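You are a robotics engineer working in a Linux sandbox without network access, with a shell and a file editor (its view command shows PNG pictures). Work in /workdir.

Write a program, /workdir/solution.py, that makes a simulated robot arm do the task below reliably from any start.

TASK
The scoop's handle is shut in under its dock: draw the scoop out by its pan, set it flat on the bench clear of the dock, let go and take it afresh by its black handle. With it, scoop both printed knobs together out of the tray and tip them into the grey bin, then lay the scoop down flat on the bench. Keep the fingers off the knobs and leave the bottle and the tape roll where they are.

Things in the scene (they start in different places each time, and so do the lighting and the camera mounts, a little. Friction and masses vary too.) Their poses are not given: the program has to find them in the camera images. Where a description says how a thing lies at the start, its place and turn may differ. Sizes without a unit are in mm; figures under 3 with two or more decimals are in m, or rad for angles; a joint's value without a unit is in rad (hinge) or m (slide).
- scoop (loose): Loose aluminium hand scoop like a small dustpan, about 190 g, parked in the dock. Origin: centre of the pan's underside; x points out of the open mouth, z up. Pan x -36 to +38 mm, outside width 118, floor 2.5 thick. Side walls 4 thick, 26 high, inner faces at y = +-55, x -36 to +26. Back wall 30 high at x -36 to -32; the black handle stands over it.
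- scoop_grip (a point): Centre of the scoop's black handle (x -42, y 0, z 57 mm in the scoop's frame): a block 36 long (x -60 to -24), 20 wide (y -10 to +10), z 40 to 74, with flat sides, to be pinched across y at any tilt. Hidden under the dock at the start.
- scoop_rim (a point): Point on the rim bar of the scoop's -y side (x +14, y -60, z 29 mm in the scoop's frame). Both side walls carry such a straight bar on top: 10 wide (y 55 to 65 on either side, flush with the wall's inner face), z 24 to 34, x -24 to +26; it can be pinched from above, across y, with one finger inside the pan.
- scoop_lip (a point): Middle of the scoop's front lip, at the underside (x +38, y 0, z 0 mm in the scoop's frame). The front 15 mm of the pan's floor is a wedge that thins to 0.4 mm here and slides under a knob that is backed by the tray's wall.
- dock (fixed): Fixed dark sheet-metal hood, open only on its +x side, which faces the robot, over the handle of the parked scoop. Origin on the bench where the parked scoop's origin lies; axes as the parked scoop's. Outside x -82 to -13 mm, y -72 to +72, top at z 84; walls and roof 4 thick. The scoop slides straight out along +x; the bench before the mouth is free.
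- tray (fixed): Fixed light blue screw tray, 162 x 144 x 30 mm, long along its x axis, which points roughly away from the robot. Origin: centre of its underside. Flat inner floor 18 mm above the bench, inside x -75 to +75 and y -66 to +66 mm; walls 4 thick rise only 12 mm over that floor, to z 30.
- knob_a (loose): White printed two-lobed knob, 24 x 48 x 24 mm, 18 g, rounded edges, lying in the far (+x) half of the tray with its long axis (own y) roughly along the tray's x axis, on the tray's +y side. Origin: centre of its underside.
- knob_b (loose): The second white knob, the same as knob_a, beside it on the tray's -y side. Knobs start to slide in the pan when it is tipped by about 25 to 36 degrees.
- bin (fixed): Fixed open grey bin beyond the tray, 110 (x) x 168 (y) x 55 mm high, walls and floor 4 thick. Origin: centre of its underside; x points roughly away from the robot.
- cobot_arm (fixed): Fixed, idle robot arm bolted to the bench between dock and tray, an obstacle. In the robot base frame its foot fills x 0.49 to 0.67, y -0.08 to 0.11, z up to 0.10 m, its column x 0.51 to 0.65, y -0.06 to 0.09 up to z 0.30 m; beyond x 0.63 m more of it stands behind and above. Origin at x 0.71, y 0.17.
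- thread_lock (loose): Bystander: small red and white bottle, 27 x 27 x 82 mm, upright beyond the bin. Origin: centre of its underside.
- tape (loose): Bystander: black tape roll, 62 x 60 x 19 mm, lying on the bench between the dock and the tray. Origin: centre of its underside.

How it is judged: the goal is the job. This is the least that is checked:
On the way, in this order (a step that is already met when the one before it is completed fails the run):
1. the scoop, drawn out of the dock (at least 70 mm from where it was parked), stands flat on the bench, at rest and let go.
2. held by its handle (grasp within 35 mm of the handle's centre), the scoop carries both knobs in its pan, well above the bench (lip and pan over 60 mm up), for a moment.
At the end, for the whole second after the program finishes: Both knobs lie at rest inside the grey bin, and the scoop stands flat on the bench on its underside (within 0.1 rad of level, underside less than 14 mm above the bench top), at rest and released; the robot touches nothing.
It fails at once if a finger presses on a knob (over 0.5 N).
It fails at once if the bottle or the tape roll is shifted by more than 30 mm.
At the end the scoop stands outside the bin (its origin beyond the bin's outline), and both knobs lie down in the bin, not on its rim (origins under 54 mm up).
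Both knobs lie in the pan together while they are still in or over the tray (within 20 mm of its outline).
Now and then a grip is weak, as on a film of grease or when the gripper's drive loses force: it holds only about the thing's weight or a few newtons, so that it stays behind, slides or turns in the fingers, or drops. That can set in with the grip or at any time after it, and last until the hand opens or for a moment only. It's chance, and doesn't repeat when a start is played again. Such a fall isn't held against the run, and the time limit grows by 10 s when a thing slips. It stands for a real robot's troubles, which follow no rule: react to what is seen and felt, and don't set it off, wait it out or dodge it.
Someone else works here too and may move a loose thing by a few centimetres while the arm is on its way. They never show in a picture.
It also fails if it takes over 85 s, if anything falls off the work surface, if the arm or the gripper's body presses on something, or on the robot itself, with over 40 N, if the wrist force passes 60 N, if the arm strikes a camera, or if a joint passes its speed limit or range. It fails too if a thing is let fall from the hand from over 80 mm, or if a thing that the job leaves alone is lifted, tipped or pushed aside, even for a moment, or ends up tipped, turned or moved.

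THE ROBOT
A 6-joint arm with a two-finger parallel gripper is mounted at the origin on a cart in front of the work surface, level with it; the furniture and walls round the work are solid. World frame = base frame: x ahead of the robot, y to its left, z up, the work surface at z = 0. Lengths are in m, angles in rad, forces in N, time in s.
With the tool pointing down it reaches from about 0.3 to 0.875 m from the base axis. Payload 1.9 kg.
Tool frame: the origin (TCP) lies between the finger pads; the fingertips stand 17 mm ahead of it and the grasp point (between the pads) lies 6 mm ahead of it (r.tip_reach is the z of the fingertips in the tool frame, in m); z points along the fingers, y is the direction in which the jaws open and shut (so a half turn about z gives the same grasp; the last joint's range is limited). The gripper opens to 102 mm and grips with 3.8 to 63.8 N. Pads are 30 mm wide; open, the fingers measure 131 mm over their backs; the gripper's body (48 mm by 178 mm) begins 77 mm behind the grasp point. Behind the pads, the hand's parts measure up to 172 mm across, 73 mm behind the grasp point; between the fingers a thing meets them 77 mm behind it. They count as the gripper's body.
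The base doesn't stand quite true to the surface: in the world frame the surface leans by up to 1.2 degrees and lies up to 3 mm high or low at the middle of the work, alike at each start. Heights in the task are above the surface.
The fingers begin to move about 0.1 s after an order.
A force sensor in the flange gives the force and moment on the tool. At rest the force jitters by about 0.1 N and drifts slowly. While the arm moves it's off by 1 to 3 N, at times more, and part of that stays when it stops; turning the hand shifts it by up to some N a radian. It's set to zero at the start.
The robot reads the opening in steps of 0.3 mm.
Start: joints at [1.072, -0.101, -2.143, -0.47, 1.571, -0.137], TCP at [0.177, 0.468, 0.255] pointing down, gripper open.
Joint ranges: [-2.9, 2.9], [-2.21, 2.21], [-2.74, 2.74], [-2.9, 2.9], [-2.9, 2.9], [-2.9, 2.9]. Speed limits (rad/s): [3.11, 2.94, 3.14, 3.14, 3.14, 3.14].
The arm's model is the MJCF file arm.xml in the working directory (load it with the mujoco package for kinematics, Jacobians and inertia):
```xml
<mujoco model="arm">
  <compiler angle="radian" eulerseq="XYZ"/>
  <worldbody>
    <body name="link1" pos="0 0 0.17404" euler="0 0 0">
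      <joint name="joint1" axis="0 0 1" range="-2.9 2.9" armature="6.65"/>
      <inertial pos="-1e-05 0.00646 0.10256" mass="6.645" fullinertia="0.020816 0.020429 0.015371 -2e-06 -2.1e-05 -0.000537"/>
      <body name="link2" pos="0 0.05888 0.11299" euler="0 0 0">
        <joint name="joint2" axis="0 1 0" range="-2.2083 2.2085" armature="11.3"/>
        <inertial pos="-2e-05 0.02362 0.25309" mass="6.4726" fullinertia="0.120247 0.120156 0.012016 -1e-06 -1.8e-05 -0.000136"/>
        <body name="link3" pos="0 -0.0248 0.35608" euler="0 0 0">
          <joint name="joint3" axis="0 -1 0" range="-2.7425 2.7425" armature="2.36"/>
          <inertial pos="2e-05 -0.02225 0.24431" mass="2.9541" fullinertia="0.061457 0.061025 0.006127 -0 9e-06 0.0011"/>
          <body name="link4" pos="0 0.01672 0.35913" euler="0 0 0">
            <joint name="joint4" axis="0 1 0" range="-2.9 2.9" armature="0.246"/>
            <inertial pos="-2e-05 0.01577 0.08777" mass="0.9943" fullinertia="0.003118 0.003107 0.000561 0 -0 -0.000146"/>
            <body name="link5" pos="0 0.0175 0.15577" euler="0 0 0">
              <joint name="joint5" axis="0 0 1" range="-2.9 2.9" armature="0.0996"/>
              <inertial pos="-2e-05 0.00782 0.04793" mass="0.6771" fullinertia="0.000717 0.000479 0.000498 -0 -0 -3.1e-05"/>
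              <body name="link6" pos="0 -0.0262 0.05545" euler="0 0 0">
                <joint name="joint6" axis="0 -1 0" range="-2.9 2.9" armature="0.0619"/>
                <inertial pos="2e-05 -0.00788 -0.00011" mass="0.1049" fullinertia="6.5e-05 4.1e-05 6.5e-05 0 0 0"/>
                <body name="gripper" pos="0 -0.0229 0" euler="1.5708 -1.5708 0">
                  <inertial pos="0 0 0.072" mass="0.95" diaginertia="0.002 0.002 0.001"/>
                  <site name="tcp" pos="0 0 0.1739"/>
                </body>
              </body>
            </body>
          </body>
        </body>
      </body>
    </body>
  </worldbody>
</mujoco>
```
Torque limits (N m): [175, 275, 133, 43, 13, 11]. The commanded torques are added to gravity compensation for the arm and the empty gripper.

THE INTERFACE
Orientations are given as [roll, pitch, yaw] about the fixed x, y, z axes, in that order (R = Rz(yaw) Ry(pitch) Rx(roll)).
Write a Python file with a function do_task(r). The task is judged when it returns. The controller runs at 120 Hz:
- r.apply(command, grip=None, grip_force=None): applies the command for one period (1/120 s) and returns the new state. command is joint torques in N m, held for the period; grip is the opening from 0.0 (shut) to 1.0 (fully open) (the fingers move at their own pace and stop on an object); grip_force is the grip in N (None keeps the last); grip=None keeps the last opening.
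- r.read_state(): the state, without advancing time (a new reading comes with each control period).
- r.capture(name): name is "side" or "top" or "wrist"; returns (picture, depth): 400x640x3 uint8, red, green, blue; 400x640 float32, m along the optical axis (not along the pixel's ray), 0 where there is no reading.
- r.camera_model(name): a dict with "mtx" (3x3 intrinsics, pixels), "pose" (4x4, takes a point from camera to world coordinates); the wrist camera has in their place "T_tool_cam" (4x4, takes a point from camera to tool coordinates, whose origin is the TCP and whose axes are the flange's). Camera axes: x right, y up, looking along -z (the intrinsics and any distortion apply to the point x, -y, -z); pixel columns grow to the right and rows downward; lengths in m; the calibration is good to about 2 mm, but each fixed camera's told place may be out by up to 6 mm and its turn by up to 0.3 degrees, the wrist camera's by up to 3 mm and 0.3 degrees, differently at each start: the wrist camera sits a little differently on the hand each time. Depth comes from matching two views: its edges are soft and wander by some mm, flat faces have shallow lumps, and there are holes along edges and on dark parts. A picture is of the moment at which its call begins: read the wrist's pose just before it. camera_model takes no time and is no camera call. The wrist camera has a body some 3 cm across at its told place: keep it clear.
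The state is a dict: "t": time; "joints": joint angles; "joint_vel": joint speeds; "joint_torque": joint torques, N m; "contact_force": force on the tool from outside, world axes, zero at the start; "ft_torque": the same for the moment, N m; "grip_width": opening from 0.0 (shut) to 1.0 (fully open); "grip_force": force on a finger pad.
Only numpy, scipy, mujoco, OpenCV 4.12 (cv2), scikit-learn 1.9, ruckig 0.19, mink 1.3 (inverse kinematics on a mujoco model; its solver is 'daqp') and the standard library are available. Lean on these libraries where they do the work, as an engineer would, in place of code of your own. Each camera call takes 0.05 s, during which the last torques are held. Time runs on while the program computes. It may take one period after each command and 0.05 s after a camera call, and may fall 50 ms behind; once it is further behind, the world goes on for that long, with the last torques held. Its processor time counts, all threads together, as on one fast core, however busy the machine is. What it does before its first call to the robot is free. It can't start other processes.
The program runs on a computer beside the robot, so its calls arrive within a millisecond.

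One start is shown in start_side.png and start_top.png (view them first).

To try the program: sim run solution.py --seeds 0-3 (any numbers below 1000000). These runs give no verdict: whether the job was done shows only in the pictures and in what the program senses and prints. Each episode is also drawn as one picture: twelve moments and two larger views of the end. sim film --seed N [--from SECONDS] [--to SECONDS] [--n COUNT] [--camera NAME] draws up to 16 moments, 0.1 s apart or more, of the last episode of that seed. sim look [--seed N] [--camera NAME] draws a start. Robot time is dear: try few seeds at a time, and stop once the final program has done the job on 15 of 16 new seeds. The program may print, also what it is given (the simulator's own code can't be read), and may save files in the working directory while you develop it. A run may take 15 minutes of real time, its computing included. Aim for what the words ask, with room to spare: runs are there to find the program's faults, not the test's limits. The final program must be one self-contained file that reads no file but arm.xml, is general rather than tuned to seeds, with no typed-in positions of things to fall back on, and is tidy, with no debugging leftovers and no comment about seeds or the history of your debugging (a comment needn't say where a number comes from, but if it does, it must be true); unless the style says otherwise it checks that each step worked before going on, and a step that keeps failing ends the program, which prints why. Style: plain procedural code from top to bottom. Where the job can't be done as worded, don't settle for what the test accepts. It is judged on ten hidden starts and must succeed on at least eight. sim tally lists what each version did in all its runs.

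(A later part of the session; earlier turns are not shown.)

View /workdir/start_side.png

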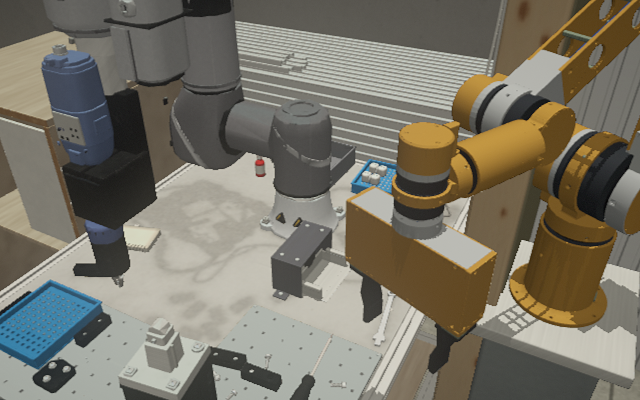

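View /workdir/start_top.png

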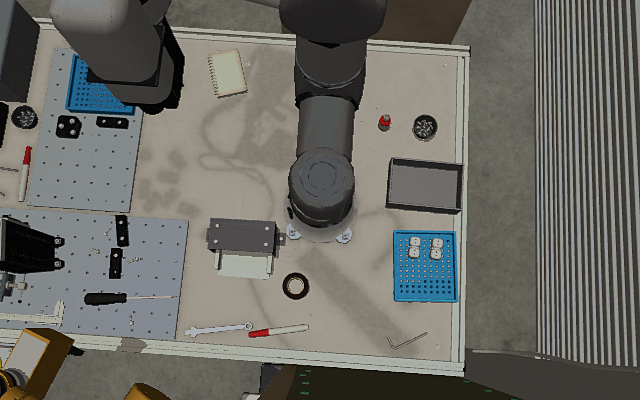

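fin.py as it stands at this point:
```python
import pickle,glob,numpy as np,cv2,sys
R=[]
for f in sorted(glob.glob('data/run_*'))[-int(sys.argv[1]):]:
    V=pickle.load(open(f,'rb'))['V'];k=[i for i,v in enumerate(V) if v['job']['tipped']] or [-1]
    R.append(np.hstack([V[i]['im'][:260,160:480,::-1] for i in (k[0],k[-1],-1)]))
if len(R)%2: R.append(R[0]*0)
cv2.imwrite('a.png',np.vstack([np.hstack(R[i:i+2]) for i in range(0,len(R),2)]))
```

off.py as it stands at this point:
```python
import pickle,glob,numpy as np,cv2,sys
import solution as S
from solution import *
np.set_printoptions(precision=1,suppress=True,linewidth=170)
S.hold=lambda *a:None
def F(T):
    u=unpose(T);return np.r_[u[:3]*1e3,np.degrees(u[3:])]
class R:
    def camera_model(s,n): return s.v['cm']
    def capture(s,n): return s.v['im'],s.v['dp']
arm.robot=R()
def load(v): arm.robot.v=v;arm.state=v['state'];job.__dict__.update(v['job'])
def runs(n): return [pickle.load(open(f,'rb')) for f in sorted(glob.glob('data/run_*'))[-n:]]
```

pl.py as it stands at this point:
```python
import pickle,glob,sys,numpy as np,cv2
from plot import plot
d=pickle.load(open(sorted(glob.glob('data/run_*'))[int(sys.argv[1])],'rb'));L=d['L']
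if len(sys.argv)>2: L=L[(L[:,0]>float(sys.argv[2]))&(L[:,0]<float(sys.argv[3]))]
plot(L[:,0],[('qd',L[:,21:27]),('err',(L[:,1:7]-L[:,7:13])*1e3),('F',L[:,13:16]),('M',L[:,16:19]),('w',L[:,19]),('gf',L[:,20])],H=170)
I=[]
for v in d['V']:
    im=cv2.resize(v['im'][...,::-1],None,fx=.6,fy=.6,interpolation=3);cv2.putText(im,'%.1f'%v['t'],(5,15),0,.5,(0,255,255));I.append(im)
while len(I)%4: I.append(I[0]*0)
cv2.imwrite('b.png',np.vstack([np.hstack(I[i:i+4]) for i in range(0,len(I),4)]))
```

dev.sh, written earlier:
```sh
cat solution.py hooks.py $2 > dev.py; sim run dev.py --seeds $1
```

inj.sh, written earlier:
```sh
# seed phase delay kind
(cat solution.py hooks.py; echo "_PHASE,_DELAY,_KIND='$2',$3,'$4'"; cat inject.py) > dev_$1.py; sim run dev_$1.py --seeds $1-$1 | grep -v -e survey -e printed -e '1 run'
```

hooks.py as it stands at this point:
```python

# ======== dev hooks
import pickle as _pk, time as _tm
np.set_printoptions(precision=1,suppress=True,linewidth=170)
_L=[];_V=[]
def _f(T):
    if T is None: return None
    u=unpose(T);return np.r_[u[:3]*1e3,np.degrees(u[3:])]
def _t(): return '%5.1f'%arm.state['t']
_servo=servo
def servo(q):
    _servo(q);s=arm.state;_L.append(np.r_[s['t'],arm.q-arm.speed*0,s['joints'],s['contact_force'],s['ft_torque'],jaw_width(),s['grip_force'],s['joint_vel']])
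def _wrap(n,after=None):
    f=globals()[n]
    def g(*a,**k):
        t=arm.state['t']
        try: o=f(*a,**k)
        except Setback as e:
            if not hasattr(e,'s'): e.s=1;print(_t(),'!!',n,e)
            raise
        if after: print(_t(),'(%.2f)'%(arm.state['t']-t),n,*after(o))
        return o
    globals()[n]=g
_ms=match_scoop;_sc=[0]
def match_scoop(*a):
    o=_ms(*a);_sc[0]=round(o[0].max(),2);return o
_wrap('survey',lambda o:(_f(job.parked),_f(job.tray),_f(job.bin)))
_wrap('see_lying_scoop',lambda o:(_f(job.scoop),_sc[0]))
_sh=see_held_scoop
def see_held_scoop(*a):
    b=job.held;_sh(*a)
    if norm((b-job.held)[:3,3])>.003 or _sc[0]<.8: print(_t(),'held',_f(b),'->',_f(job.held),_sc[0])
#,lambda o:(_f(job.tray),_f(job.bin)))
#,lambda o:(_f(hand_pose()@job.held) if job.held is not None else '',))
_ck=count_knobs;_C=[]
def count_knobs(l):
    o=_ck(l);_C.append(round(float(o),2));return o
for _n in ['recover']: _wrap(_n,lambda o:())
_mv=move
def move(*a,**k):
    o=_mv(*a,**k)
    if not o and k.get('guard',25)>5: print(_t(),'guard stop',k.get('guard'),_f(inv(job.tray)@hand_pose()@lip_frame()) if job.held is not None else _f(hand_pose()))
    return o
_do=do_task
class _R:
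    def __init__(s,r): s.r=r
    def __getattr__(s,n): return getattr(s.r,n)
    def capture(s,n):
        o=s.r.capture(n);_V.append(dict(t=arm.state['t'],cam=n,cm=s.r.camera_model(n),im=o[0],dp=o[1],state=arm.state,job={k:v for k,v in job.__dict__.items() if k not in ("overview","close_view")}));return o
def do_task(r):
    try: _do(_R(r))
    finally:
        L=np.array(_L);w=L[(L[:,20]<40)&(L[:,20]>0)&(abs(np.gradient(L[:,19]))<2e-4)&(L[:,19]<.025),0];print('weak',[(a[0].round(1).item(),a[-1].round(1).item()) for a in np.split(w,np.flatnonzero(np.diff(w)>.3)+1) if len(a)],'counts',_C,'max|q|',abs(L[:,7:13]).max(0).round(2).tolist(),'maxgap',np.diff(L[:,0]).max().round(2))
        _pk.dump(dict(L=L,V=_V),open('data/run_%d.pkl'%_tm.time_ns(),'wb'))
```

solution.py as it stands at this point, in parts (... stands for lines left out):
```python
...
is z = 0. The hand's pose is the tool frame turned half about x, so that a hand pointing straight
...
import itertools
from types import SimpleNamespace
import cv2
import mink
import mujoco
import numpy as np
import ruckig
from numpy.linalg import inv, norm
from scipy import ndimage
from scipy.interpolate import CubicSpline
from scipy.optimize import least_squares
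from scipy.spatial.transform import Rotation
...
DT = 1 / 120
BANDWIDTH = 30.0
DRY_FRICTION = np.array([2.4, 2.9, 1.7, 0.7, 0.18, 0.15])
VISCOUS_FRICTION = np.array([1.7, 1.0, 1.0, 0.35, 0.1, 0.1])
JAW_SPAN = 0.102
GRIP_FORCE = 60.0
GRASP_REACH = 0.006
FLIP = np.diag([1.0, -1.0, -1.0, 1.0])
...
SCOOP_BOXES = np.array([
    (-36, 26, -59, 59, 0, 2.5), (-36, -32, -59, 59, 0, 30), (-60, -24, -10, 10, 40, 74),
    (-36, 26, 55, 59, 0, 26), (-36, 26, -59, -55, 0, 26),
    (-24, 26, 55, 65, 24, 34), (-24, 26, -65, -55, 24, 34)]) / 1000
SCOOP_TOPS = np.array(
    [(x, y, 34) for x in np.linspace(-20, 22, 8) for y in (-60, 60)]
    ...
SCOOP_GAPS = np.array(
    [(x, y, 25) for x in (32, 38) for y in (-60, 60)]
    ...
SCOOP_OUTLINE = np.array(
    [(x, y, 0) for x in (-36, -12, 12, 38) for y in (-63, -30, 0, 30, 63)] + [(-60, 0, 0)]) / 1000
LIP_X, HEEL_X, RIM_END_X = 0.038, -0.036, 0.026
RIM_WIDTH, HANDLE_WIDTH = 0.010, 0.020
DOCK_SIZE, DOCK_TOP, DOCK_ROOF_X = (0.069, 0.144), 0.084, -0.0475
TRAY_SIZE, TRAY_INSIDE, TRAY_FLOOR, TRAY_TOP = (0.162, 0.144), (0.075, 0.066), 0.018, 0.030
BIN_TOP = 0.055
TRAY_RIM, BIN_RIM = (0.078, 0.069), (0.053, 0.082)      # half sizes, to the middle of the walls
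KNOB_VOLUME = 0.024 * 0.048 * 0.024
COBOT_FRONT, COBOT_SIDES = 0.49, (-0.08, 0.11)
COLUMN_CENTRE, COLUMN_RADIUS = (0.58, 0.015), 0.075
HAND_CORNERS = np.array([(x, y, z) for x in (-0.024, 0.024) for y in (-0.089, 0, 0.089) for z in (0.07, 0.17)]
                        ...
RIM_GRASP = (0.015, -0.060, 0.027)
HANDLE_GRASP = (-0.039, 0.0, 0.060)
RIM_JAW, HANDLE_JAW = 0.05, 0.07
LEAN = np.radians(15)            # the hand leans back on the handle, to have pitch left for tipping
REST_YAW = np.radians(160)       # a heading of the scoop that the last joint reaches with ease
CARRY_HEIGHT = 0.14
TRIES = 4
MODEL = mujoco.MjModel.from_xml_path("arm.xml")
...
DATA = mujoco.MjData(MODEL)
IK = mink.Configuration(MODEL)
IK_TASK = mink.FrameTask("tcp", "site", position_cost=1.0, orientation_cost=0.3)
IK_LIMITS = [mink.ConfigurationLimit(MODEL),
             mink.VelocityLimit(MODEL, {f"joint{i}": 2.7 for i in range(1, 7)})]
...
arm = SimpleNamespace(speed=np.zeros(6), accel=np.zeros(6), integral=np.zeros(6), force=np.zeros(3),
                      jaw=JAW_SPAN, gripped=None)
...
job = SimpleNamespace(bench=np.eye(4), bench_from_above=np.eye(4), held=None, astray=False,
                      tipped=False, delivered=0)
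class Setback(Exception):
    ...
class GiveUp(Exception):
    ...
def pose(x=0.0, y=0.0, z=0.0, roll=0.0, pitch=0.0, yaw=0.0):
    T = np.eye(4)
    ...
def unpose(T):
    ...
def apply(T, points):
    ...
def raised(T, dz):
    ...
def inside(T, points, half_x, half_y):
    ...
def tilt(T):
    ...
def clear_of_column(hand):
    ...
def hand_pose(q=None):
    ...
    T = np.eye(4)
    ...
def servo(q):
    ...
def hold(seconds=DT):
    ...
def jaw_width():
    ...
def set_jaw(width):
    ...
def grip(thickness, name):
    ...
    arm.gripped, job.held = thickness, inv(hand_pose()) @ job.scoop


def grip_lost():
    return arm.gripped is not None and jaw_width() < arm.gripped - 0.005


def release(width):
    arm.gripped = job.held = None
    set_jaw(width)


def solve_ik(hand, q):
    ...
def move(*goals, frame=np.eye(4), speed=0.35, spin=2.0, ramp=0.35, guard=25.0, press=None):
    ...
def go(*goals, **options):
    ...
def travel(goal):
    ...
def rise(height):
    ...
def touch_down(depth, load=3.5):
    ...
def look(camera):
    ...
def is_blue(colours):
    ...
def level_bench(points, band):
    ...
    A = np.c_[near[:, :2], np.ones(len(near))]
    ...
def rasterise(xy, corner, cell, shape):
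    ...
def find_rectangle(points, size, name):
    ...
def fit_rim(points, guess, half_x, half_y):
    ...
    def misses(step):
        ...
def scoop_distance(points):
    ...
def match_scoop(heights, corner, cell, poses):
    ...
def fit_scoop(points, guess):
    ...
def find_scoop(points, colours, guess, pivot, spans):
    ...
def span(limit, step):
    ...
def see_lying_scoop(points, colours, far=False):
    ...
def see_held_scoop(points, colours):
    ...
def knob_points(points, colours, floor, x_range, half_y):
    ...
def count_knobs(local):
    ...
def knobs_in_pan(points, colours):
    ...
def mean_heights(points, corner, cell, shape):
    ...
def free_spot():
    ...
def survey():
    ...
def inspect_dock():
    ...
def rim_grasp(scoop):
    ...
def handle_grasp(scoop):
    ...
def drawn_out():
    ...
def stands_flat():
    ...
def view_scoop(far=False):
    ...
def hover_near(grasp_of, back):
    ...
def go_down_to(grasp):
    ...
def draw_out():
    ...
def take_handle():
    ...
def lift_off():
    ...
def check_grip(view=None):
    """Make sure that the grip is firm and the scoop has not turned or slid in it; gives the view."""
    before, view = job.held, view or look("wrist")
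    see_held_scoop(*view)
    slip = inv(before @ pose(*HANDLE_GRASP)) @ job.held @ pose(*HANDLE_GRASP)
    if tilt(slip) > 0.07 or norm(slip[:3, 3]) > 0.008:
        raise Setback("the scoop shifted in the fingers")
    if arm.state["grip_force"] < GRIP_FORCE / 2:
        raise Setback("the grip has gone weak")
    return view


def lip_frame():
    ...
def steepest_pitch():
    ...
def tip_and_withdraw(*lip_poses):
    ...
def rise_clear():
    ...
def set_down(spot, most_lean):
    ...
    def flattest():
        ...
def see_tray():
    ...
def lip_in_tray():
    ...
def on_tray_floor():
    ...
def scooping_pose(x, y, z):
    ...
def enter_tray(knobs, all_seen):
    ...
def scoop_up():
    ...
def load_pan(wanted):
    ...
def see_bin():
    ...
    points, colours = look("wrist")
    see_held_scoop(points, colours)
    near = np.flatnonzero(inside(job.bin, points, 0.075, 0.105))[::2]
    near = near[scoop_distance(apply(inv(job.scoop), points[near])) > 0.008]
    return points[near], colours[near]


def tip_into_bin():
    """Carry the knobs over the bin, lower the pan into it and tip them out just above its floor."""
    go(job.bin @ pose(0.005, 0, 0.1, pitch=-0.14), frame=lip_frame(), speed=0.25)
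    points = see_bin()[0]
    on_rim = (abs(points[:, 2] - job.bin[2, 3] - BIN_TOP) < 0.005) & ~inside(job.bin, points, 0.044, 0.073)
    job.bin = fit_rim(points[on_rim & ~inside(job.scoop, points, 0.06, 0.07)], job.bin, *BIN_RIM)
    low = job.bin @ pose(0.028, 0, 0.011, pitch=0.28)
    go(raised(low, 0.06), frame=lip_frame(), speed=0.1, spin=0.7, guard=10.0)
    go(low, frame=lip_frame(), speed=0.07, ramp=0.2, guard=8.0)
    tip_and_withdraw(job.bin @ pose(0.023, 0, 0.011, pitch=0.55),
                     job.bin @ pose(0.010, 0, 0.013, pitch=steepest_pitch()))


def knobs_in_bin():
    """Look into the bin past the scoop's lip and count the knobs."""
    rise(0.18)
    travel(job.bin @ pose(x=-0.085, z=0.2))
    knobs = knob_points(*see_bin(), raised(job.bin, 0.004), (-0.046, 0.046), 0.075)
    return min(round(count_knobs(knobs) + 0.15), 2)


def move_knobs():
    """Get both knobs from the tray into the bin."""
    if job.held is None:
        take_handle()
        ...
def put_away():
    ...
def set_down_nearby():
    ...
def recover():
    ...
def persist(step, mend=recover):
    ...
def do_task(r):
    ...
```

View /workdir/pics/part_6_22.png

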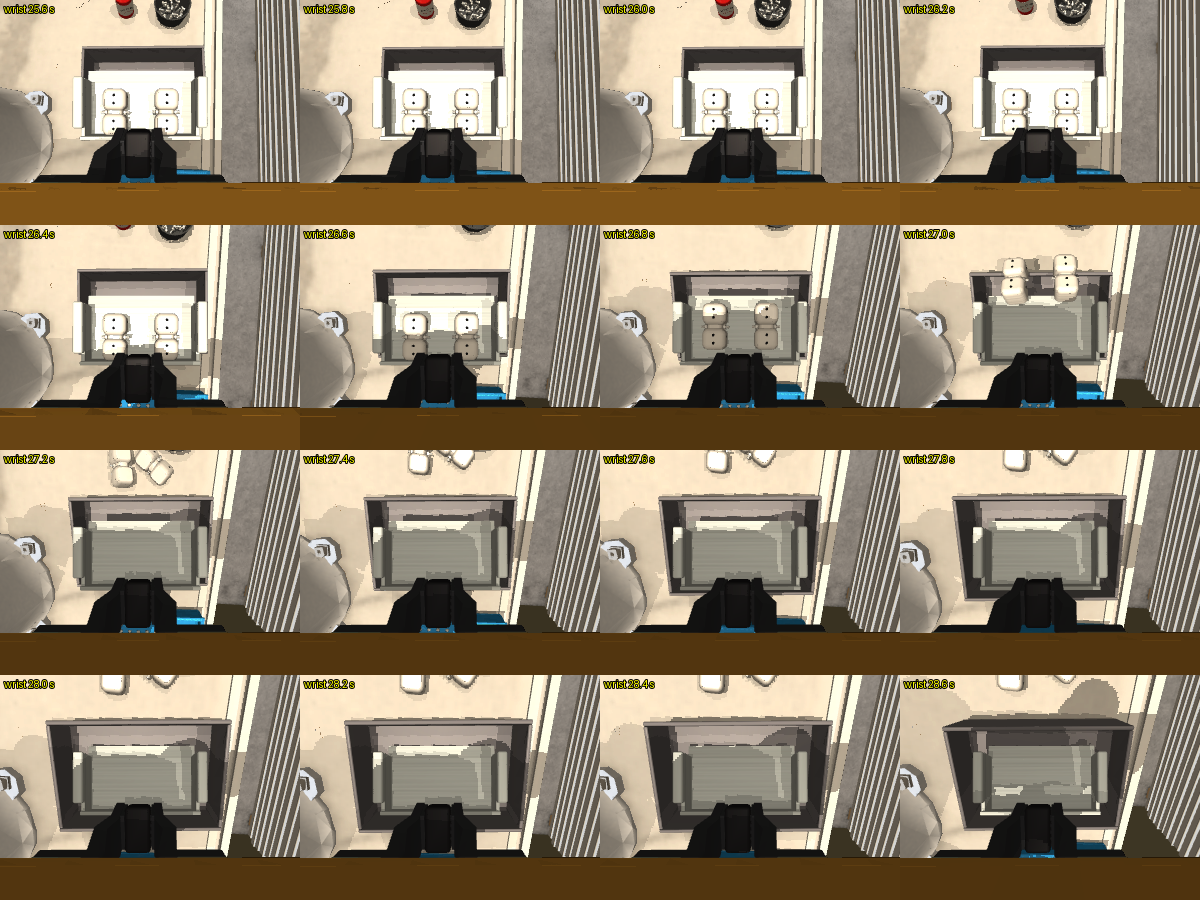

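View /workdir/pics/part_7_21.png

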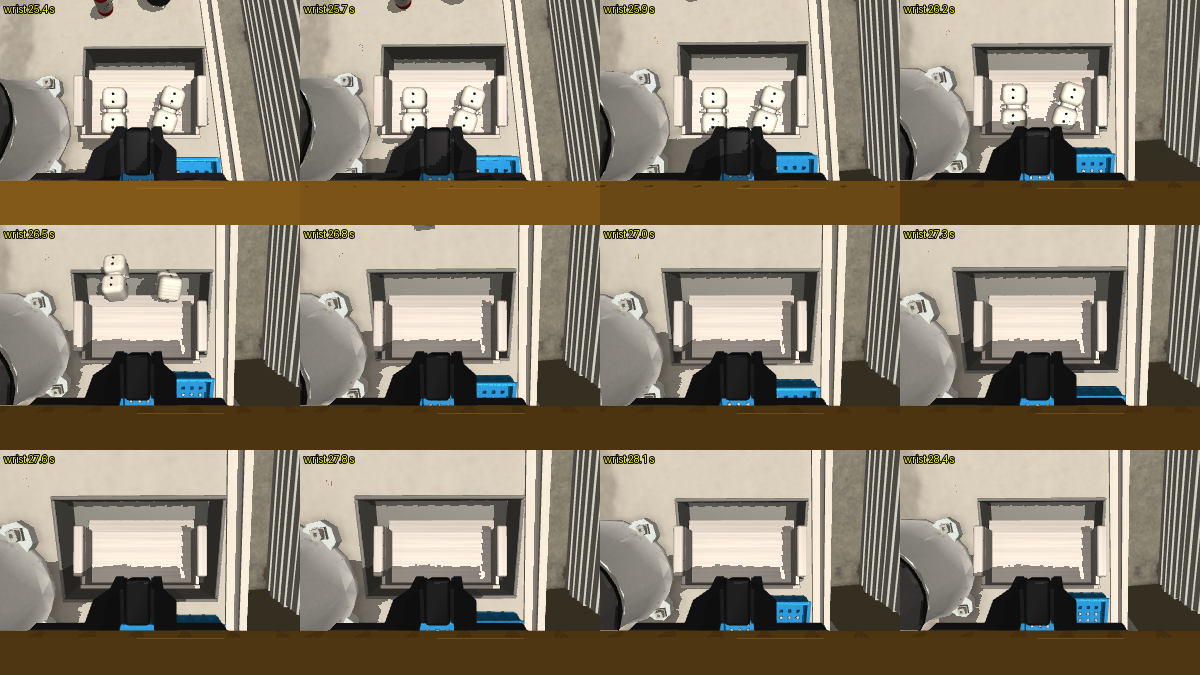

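```bash
cd /workdir; cat ed.py - > e1.py <<'E'
cut('def tip_into_bin','def knobs_in_bin','''def tip_into_bin():
    """Carry the knobs over the bin, lower the pan into it and tip them out just above its floor.

    Knobs can slide at a slight tilt, so the pan stays level until it is down between the walls.
    """
    go(job.bin @ pose(0.005, 0, 0.1, pitch=-0.14), frame=lip_frame(), speed=0.25)
    points = see_bin()[0]
    on_rim = (abs(points[:, 2] - job.bin[2, 3] - BIN_TOP) < 0.005) & ~inside(job.bin, points, 0.044, 0.073)
    job.bin = fit_rim(points[on_rim & ~inside(job.scoop, points, 0.06, 0.07)], job.bin, *BIN_RIM)
    if unpose(job.scoop)[4] > -0.07 or grip_weak():
        # A pan that droops in the fingers cannot be kept level: tip it well short of the far wall.
        stages = [(-0.01, 0.055, 0.25), (-0.005, 0.03, 0.6), (0.0, 0.016, steepest_pitch())]
    else:
        go(job.bin @ pose(0.034, 0, 0.075, pitch=-0.03), frame=lip_frame(), speed=0.1, guard=10.0)
        go(job.bin @ pose(0.034, 0, 0.024), frame=lip_frame(), speed=0.07, ramp=0.2, guard=8.0)
        stages = [(0.032, 0.014, 0.25), (0.024, 0.011, 0.55), (0.01, 0.013, steepest_pitch())]
    tip_and_withdraw(*(job.bin @ pose(x, 0, z, pitch=pitch) for x, z, pitch in stages))


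''')
rep('''def release(width):''','''def grip_weak():
    return arm.state["grip_force"] < GRIP_FORCE / 2


def release(width):''')
rep('''    if arm.state["grip_force"] < GRIP_FORCE / 2:
        raise''','''    if grip_weak():
        raise''')
open('solution.py','w').write(s)
E
python3 e1.py; sed -i 's/dict(L=L,V=_V)/dict(L=L,V=_V[:3]+_V[3:][-20:])/' hooks.py; rm -f data/run_* a.png; bash dev.sh 19-22;  python3 fin.py 4
```

View /workdir/a.png

```text
seed 19: ran (39.81 s)
  peaks (forces smoothed over 0.04 s; joint_speed as a share of its limit): {'wrist_N': 5.66, 'joint_speed': 0.72}
  printed:
      0.2 (0.18) survey [552.3 238.6   0.    0.    0.  180. ] [ 436.8 -207.9    0.     0.     0.    -4.9] [ 618.8 -203.2    0.     0.     0.    -0.3]
      2.0 (0.08) see_lying_scoop [549.1 232.9   0.2  -0.    0.3 178.5] 0.55
      3.1 (0.08) see_lying_scoop [548.7 233.2   0.1   0.   -0.  178.9] 0.45
     11.4 (0.08) see_lying_scoop [380.6 210.2   0.6   0.   -0.6 159.8] 0.97
     12.2 (0.08) see_lying_scoop [380.5 209.9   0.5   0.1  -0.6 160.2] 0.96
     38.3 (0.08) see_lying_scoop [380.4 212.4   0.5   0.1  -0.5 160.2] 0.94
    Done: both knobs are in the bin and the scoop stands on the bench.
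    weak [] counts [0.06, 2.01, 2.06, 1.79] max|q| [1.07, 0.78, 2.66, 1.86, 1.83, 2.61] maxgap 0.06
seed 20: ran (40.42 s)
  peaks (forces smoothed over 0.04 s; joint_speed as a share of its limit): {'wrist_N': 5.53, 'joint_speed': 0.71}
  printed:
      0.2 (0.18) survey [645.8 176.6   0.    0.    0.  168.1] [ 430.3 -196.     0.     0.     0.     0.6] [ 622.  -199.4    0.     0.     0.     6.8]
      2.3 (0.08) see_lying_scoop [649.5 187.3   0.3   0.1   0.4 168.5] 0.55
      3.2 (0.08) see_lying_scoop [649.  187.7   0.2   0.   -0.2 169.4] 0.46
     12.1 (0.08) see_lying_scoop [416.2 222.3  -0.2   0.    0.1 159.4] 0.99
     13.0 (0.08) see_lying_scoop [416.4 222.3  -0.3   0.2   0.3 159.8] 0.96
     38.9 (0.08) see_lying_scoop [414.9 225.3  -0.3   0.    0.2 160. ] 0.96
    Done: both knobs are in the bin and the scoop stands on the bench.
    weak [] counts [0.04, 2.03, 2.0, 2.04] max|q| [1.07, 0.79, 2.68, 1.84, 1.85, 2.6] maxgap 0.06
seed 21: ran (39.88 s)
  peaks (forces smoothed over 0.04 s; joint_speed as a share of its limit): {'wrist_N': 4.44, 'joint_speed': 0.75}
  printed:
      0.2 (0.18) survey [608.3 219.8   0.    0.    0.  188.1] [ 451.1 -207.1    0.     0.     0.    -4.8] [ 629.  -186.7    0.     0.     0.    -5. ]
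      2.2 (0.08) see_lying_scoop [601.7 218.3   0.2  -0.1   0.4 186.5] 0.59
      3.1 (0.08) see_lying_scoop [601.1 218.8   0.   -0.   -0.4 187.6] 0.49
     11.5 (0.08) see_lying_scoop [411.8 212.1   0.3  -0.4  -0.5 159.4] 0.99
     12.3 (0.08) see_lying_scoop [412.9 211.5   0.6  -0.3  -0.6 159.5] 0.94
     38.4 (0.08) see_lying_scoop [413.4 212.5   0.5  -0.4  -0.5 160.8] 0.97
    Done: both knobs are in the bin and the scoop stands on the bench.
    weak [] counts [0.0, 1.97, 2.03, 1.68] max|q| [1.07, 0.8, 2.64, 1.83, 1.82, 2.61] maxgap 0.06
seed 22: ran (40.48 s)
  peaks (forces smoothed over 0.04 s; joint_speed as a share of its limit): {'wrist_N': 5.25, 'joint_speed': 0.76}
  printed:
      0.2 (0.18) survey [648.6 177.1   0.    0.    0.  166.6] [ 479.8 -238.7    0.     0.     0.     1.7] [ 670.7 -208.2    0.     0.     0.     3.5]
      2.3 (0.08) see_lying_scoop [649.5 182.6   0.3  -0.1   0.4 168.5] 0.58
      3.2 (0.08) see_lying_scoop [649.4 182.5   0.4  -0.    0.5 168.2] 0.46
     12.0 (0.08) see_lying_scoop [416.  219.4   0.8  -0.2  -0.4 160.1] 1.0
     12.9 (0.08) see_lying_scoop [415.9 219.7   0.6  -0.3  -0.2 160.1] 0.97
     39.0 (0.08) see_lying_scoop [414.2 220.6   0.5   0.   -0.2 159.4] 0.97
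    Done: both knobs are in the bin and the scoop stands on the bench.
    weak [] counts [0.03, 2.06, 1.99, 1.82] max|q| [1.07, 0.95, 2.64, 1.69, 1.86, 2.6] maxgap 0.06
seed 19 drawn, picture: /workdir/pics/film_55_19.png
seed 20 drawn, picture: /workdir/pics/film_55_20.png
seed 21 drawn, picture: /workdir/pics/film_55_21.png
seed 22 drawn, picture: /workdir/pics/film_55_22.png
4 run
```

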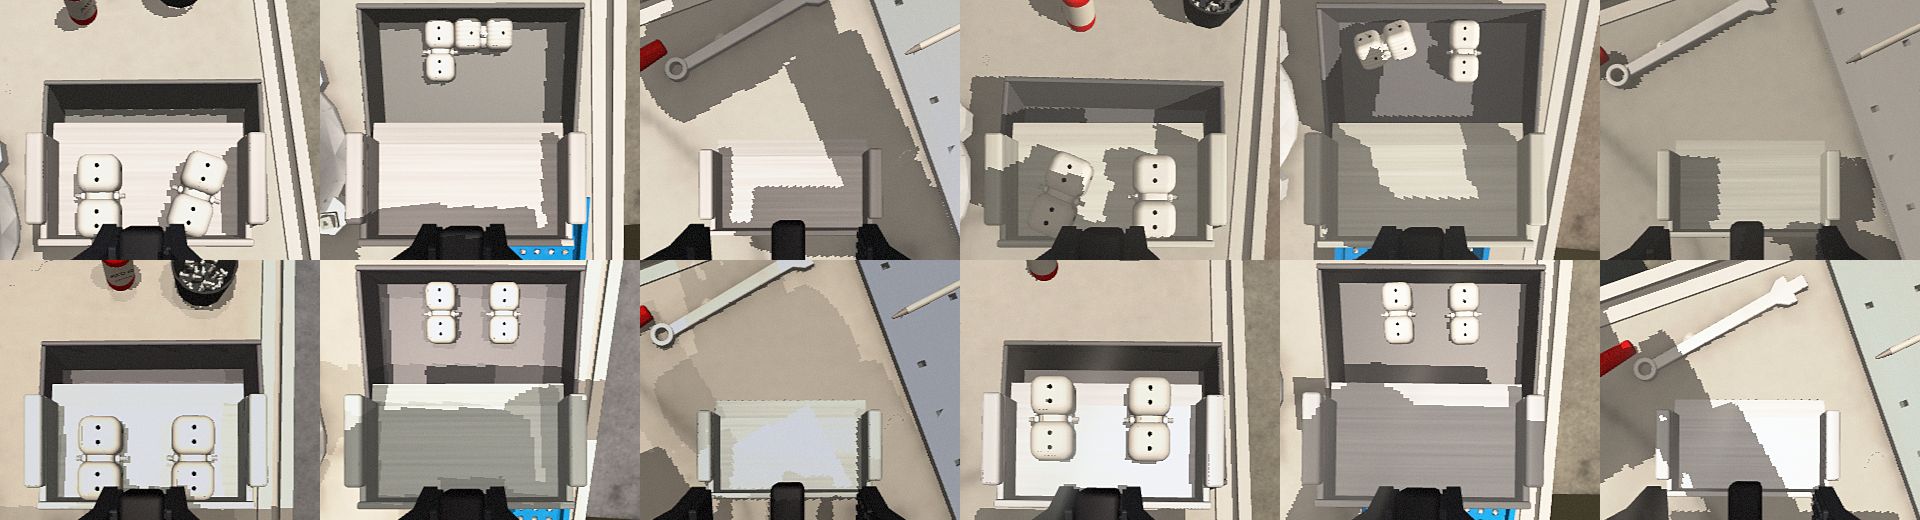

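```bash
cd /workdir; cat > t6.py <<'E'
from off import *
out=[]
for d in runs(4):
    V=d['V'];load(V[0]);job.bench=job.bench_from_above=np.eye(4);survey();arm.robot.v=V[1];arm.state=V[1]['state'];S.go=lambda *a,**k:None;inspect_dock()
    corner=job.parked[:2,3]-(.35,.25);c,f=(mean_heights(p,corner,.004,(125,125)) for p in (job.overview,job.close_view))
    im=np.zeros((125,125,3),'u1');im[~np.isnan(f)]=70;im[abs(f)>.003,2]=255;im[np.isnan(f)&(abs(c)>.008),1]=255;im[~np.isnan(f)&(c>.013),0]=255
    k,_=rasterise(apply(job.rest,SCOOP_OUTLINE)[:,:2],corner,.004,(125,125));im[k]=255
    out.append(cv2.resize(im[::-1,::-1],None,fx=4,fy=4,interpolation=0))
cv2.imwrite('b.png',np.hstack(out))
E
python3 t6.py; bash inj.sh 22 tip_into_bin 0.15 weak; bash inj.sh 21 tip_into_bin 1.9 weak; bash inj.sh 19 scoop_up 4.1 weak;  python3 fin.py 3
```

View /workdir/b.png

View /workdir/a.png

```text
seed 22: ran (40.04 s, 0.1 s of it while the program computed)
  peaks (forces smoothed over 0.04 s; joint_speed as a share of its limit): {'wrist_N': 4.24, 'joint_speed': 0.67}
      2.3 (0.08) see_lying_scoop [649.5 182.6   0.3  -0.1   0.4 168.5] 0.58
      3.2 (0.08) see_lying_scoop [649.4 182.5   0.4  -0.    0.5 168.2] 0.46
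     12.0 (0.08) see_lying_scoop [416.  219.4   0.8  -0.2  -0.4 160.1] 1.0
     12.9 (0.08) see_lying_scoop [415.9 219.7   0.6  -0.3  -0.2 160.1] 0.97
     24.8 INJECT weak
     25.9 held [ 21.3   0.5 -73.6   0.1  14.8   0.1] -> [-11.    0.3 -77.9   0.1  39.5   0.3] 0.84
     29.9 held [-11.    0.3 -77.9   0.1  39.5   0.3] -> [-11.2   0.2 -77.9   0.   39.5   0.3] 0.77
     38.5 (1.12) see_lying_scoop [405.4 223.6   0.5  -0.1  -0.1 159.5] 0.72
    Done: both knobs are in the bin and the scoop stands on the bench.
    weak [(24.8, 36.2)] counts [0.03, 2.06, 1.99, 1.83] max|q| [1.07, 0.79, 2.64, 1.69, 1.86, 2.69] maxgap 0.06
seed 22 drawn, picture: /workdir/pics/film_56_22.png
seed 21: ran (40.07 s, 0.11 s of it while the program computed)
  peaks (forces smoothed over 0.04 s; joint_speed as a share of its limit): {'wrist_N': 4.44, 'joint_speed': 0.75}
      2.2 (0.08) see_lying_scoop [601.7 218.3   0.2  -0.1   0.4 186.5] 0.59
      3.1 (0.08) see_lying_scoop [601.1 218.8   0.   -0.   -0.4 187.6] 0.49
     11.5 (0.08) see_lying_scoop [411.8 212.1   0.3  -0.4  -0.5 159.4] 0.99
     12.3 (0.08) see_lying_scoop [412.9 211.5   0.6  -0.3  -0.6 159.5] 0.94
     26.1 INJECT weak
     38.6 (0.08) see_lying_scoop [413.4 213.3   0.6  -0.4  -0.7 160.1] 0.94
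    Done: both knobs are in the bin and the scoop stands on the bench.
    weak [(26.1, 37.2)] counts [0.0, 1.97, 2.03, 1.77] max|q| [1.07, 0.8, 2.64, 1.83, 1.82, 2.61] maxgap 0.07
seed 21 drawn, picture: /workdir/pics/film_57_21.png
seed 19: ran (53.93 s)
  peaks (forces smoothed over 0.04 s; joint_speed as a share of its limit): {'wrist_N': 26.81, 'joint_speed': 0.83}
      2.0 (0.08) see_lying_scoop [549.1 232.9   0.2  -0.    0.3 178.5] 0.55
      3.1 (0.08) see_lying_scoop [548.7 233.2   0.1   0.   -0.  178.9] 0.45
     11.4 (0.08) see_lying_scoop [380.6 210.2   0.6   0.   -0.6 159.8] 0.97
     12.2 (0.08) see_lying_scoop [380.5 209.9   0.5   0.1  -0.6 160.2] 0.96
     23.1 INJECT weak
     24.1 held [ 22.1   1.6 -73.9  -0.2  14.8  -1. ] -> [ -9.3   2.2 -83.   -0.2  36.7  -0.5] 0.86
    move_knobs: the scoop shifted in the fingers
     28.4 (0.08) see_lying_scoop [ 410.5 -210.2   18.2   -0.1   -0.1   -5.1] 0.99
     29.2 (0.08) see_lying_scoop [ 410.3 -210.1   18.1   -0.    -0.1   -5.5] 0.97
     34.8 guard stop 14.0 [70.8  0.4  9.9 -0.1  5.9 -0.1]
     35.0 held [ 21.9   1.8 -73.9  -0.3  15.1  -0.9] -> [ 27.1   2.1 -70.1  -0.    9.3  -0.2] 0.97
    move_knobs: the scoop shifted in the fingers
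     37.0 (0.08) see_lying_scoop [ 468.1 -214.2   18.1   -0.    -0.1   -5. ] 0.99
     37.8 (0.08) see_lying_scoop [ 467.3 -213.8   17.9    0.    -0.2   -4.7] 0.97
    Stopped: a knob is not to be found in the tray, the pan or the bin
    weak [(23.2, 26.8)] counts [0.06, 2.01, 0.06, 0.07, 0.01, 0.07, 0.06] max|q| [1.07, 0.65, 2.68, 1.88, 1.83, 2.61] maxgap 0.06
seed 19 drawn, picture: /workdir/pics/film_58_19.png
```

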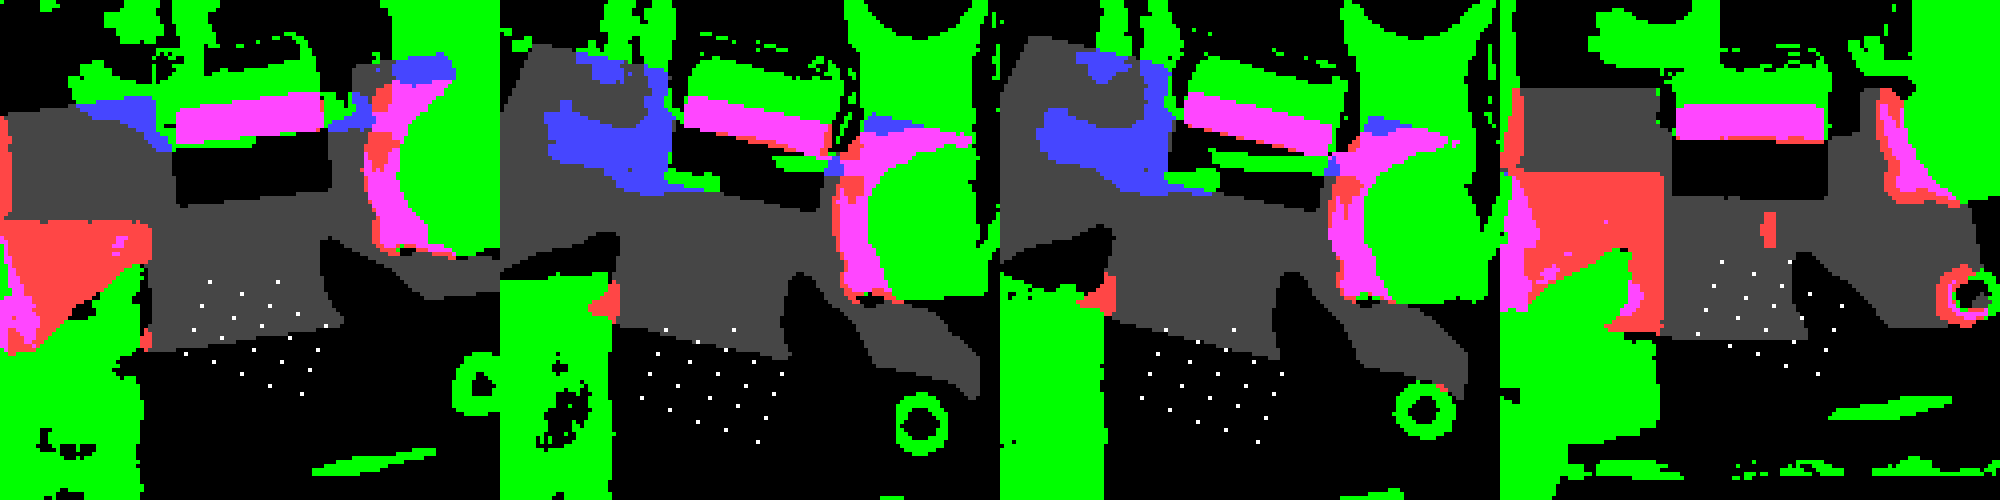

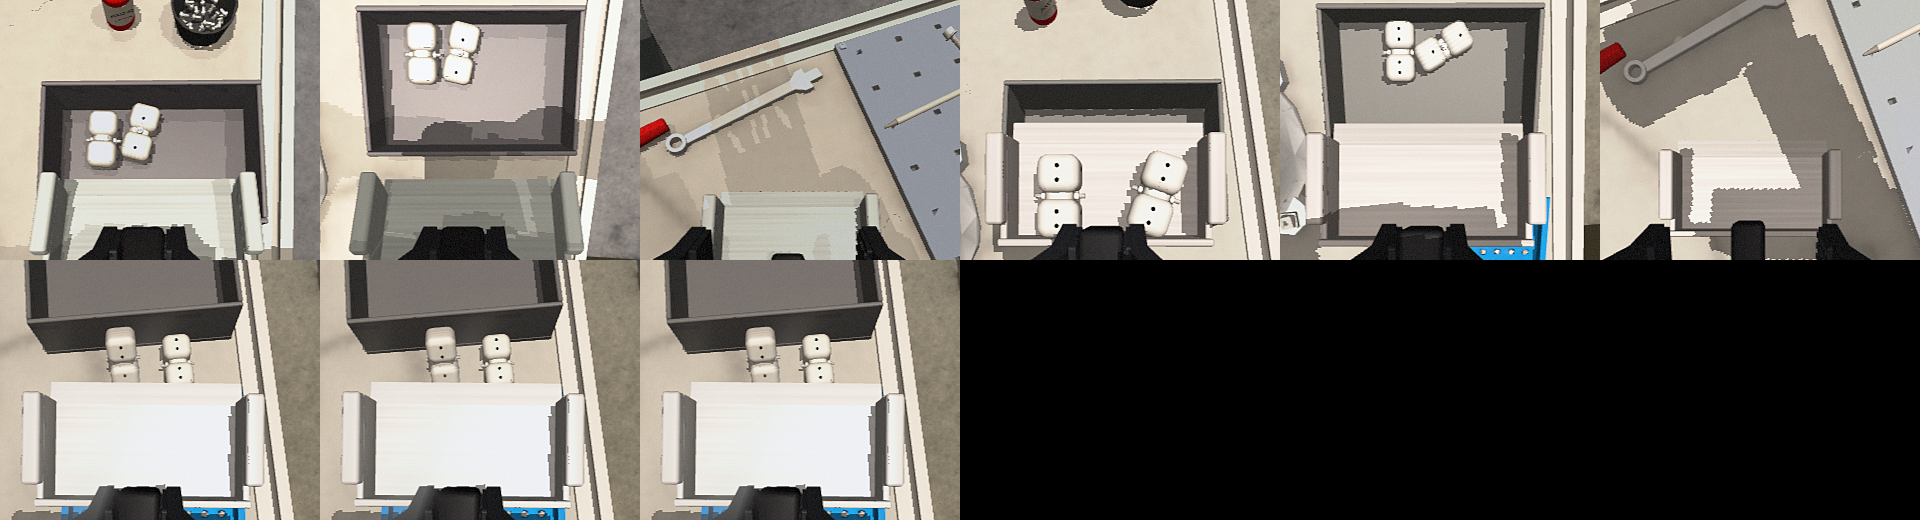

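```bash
cd /workdir; sim film --seed 19 --from 22.9 --to 24.4 --n 8 --camera wrist; sim film --seed 19 --from 29.5 --to 36 --n 8 --camera wrist; python3 -c "
import cv2,numpy as np,glob,os
f=sorted(glob.glob('pics/part_*_19.png'),key=os.path.getmtime)[-2:];cv2.imwrite('a.png',np.vstack([cv2.imread(x) for x in f]))"
```

View /workdir/a.png

```text
picture: /workdir/pics/part_8_19.png
picture: /workdir/pics/part_9_19.png
```

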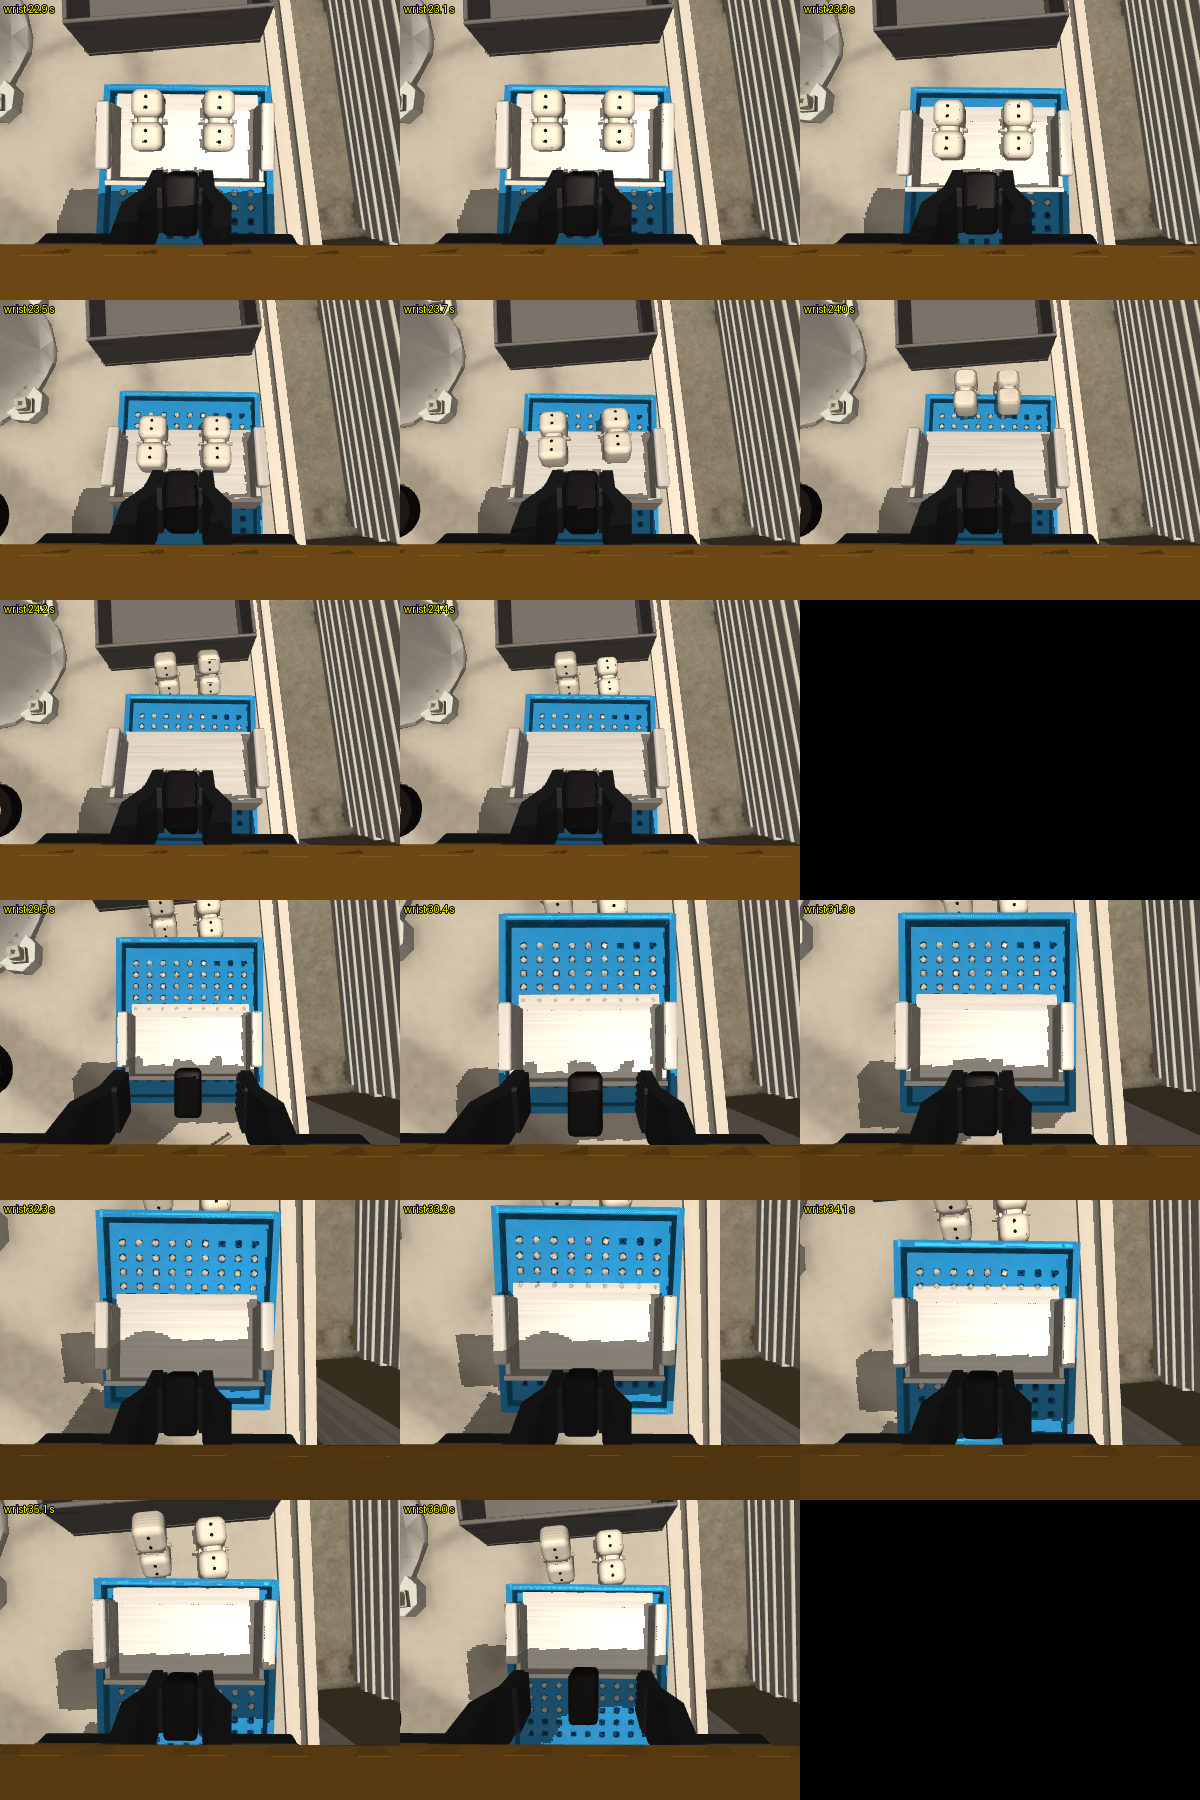

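```bash
cd /workdir; python3 pl.py -1 30.5 36
```

View /workdir/a.png

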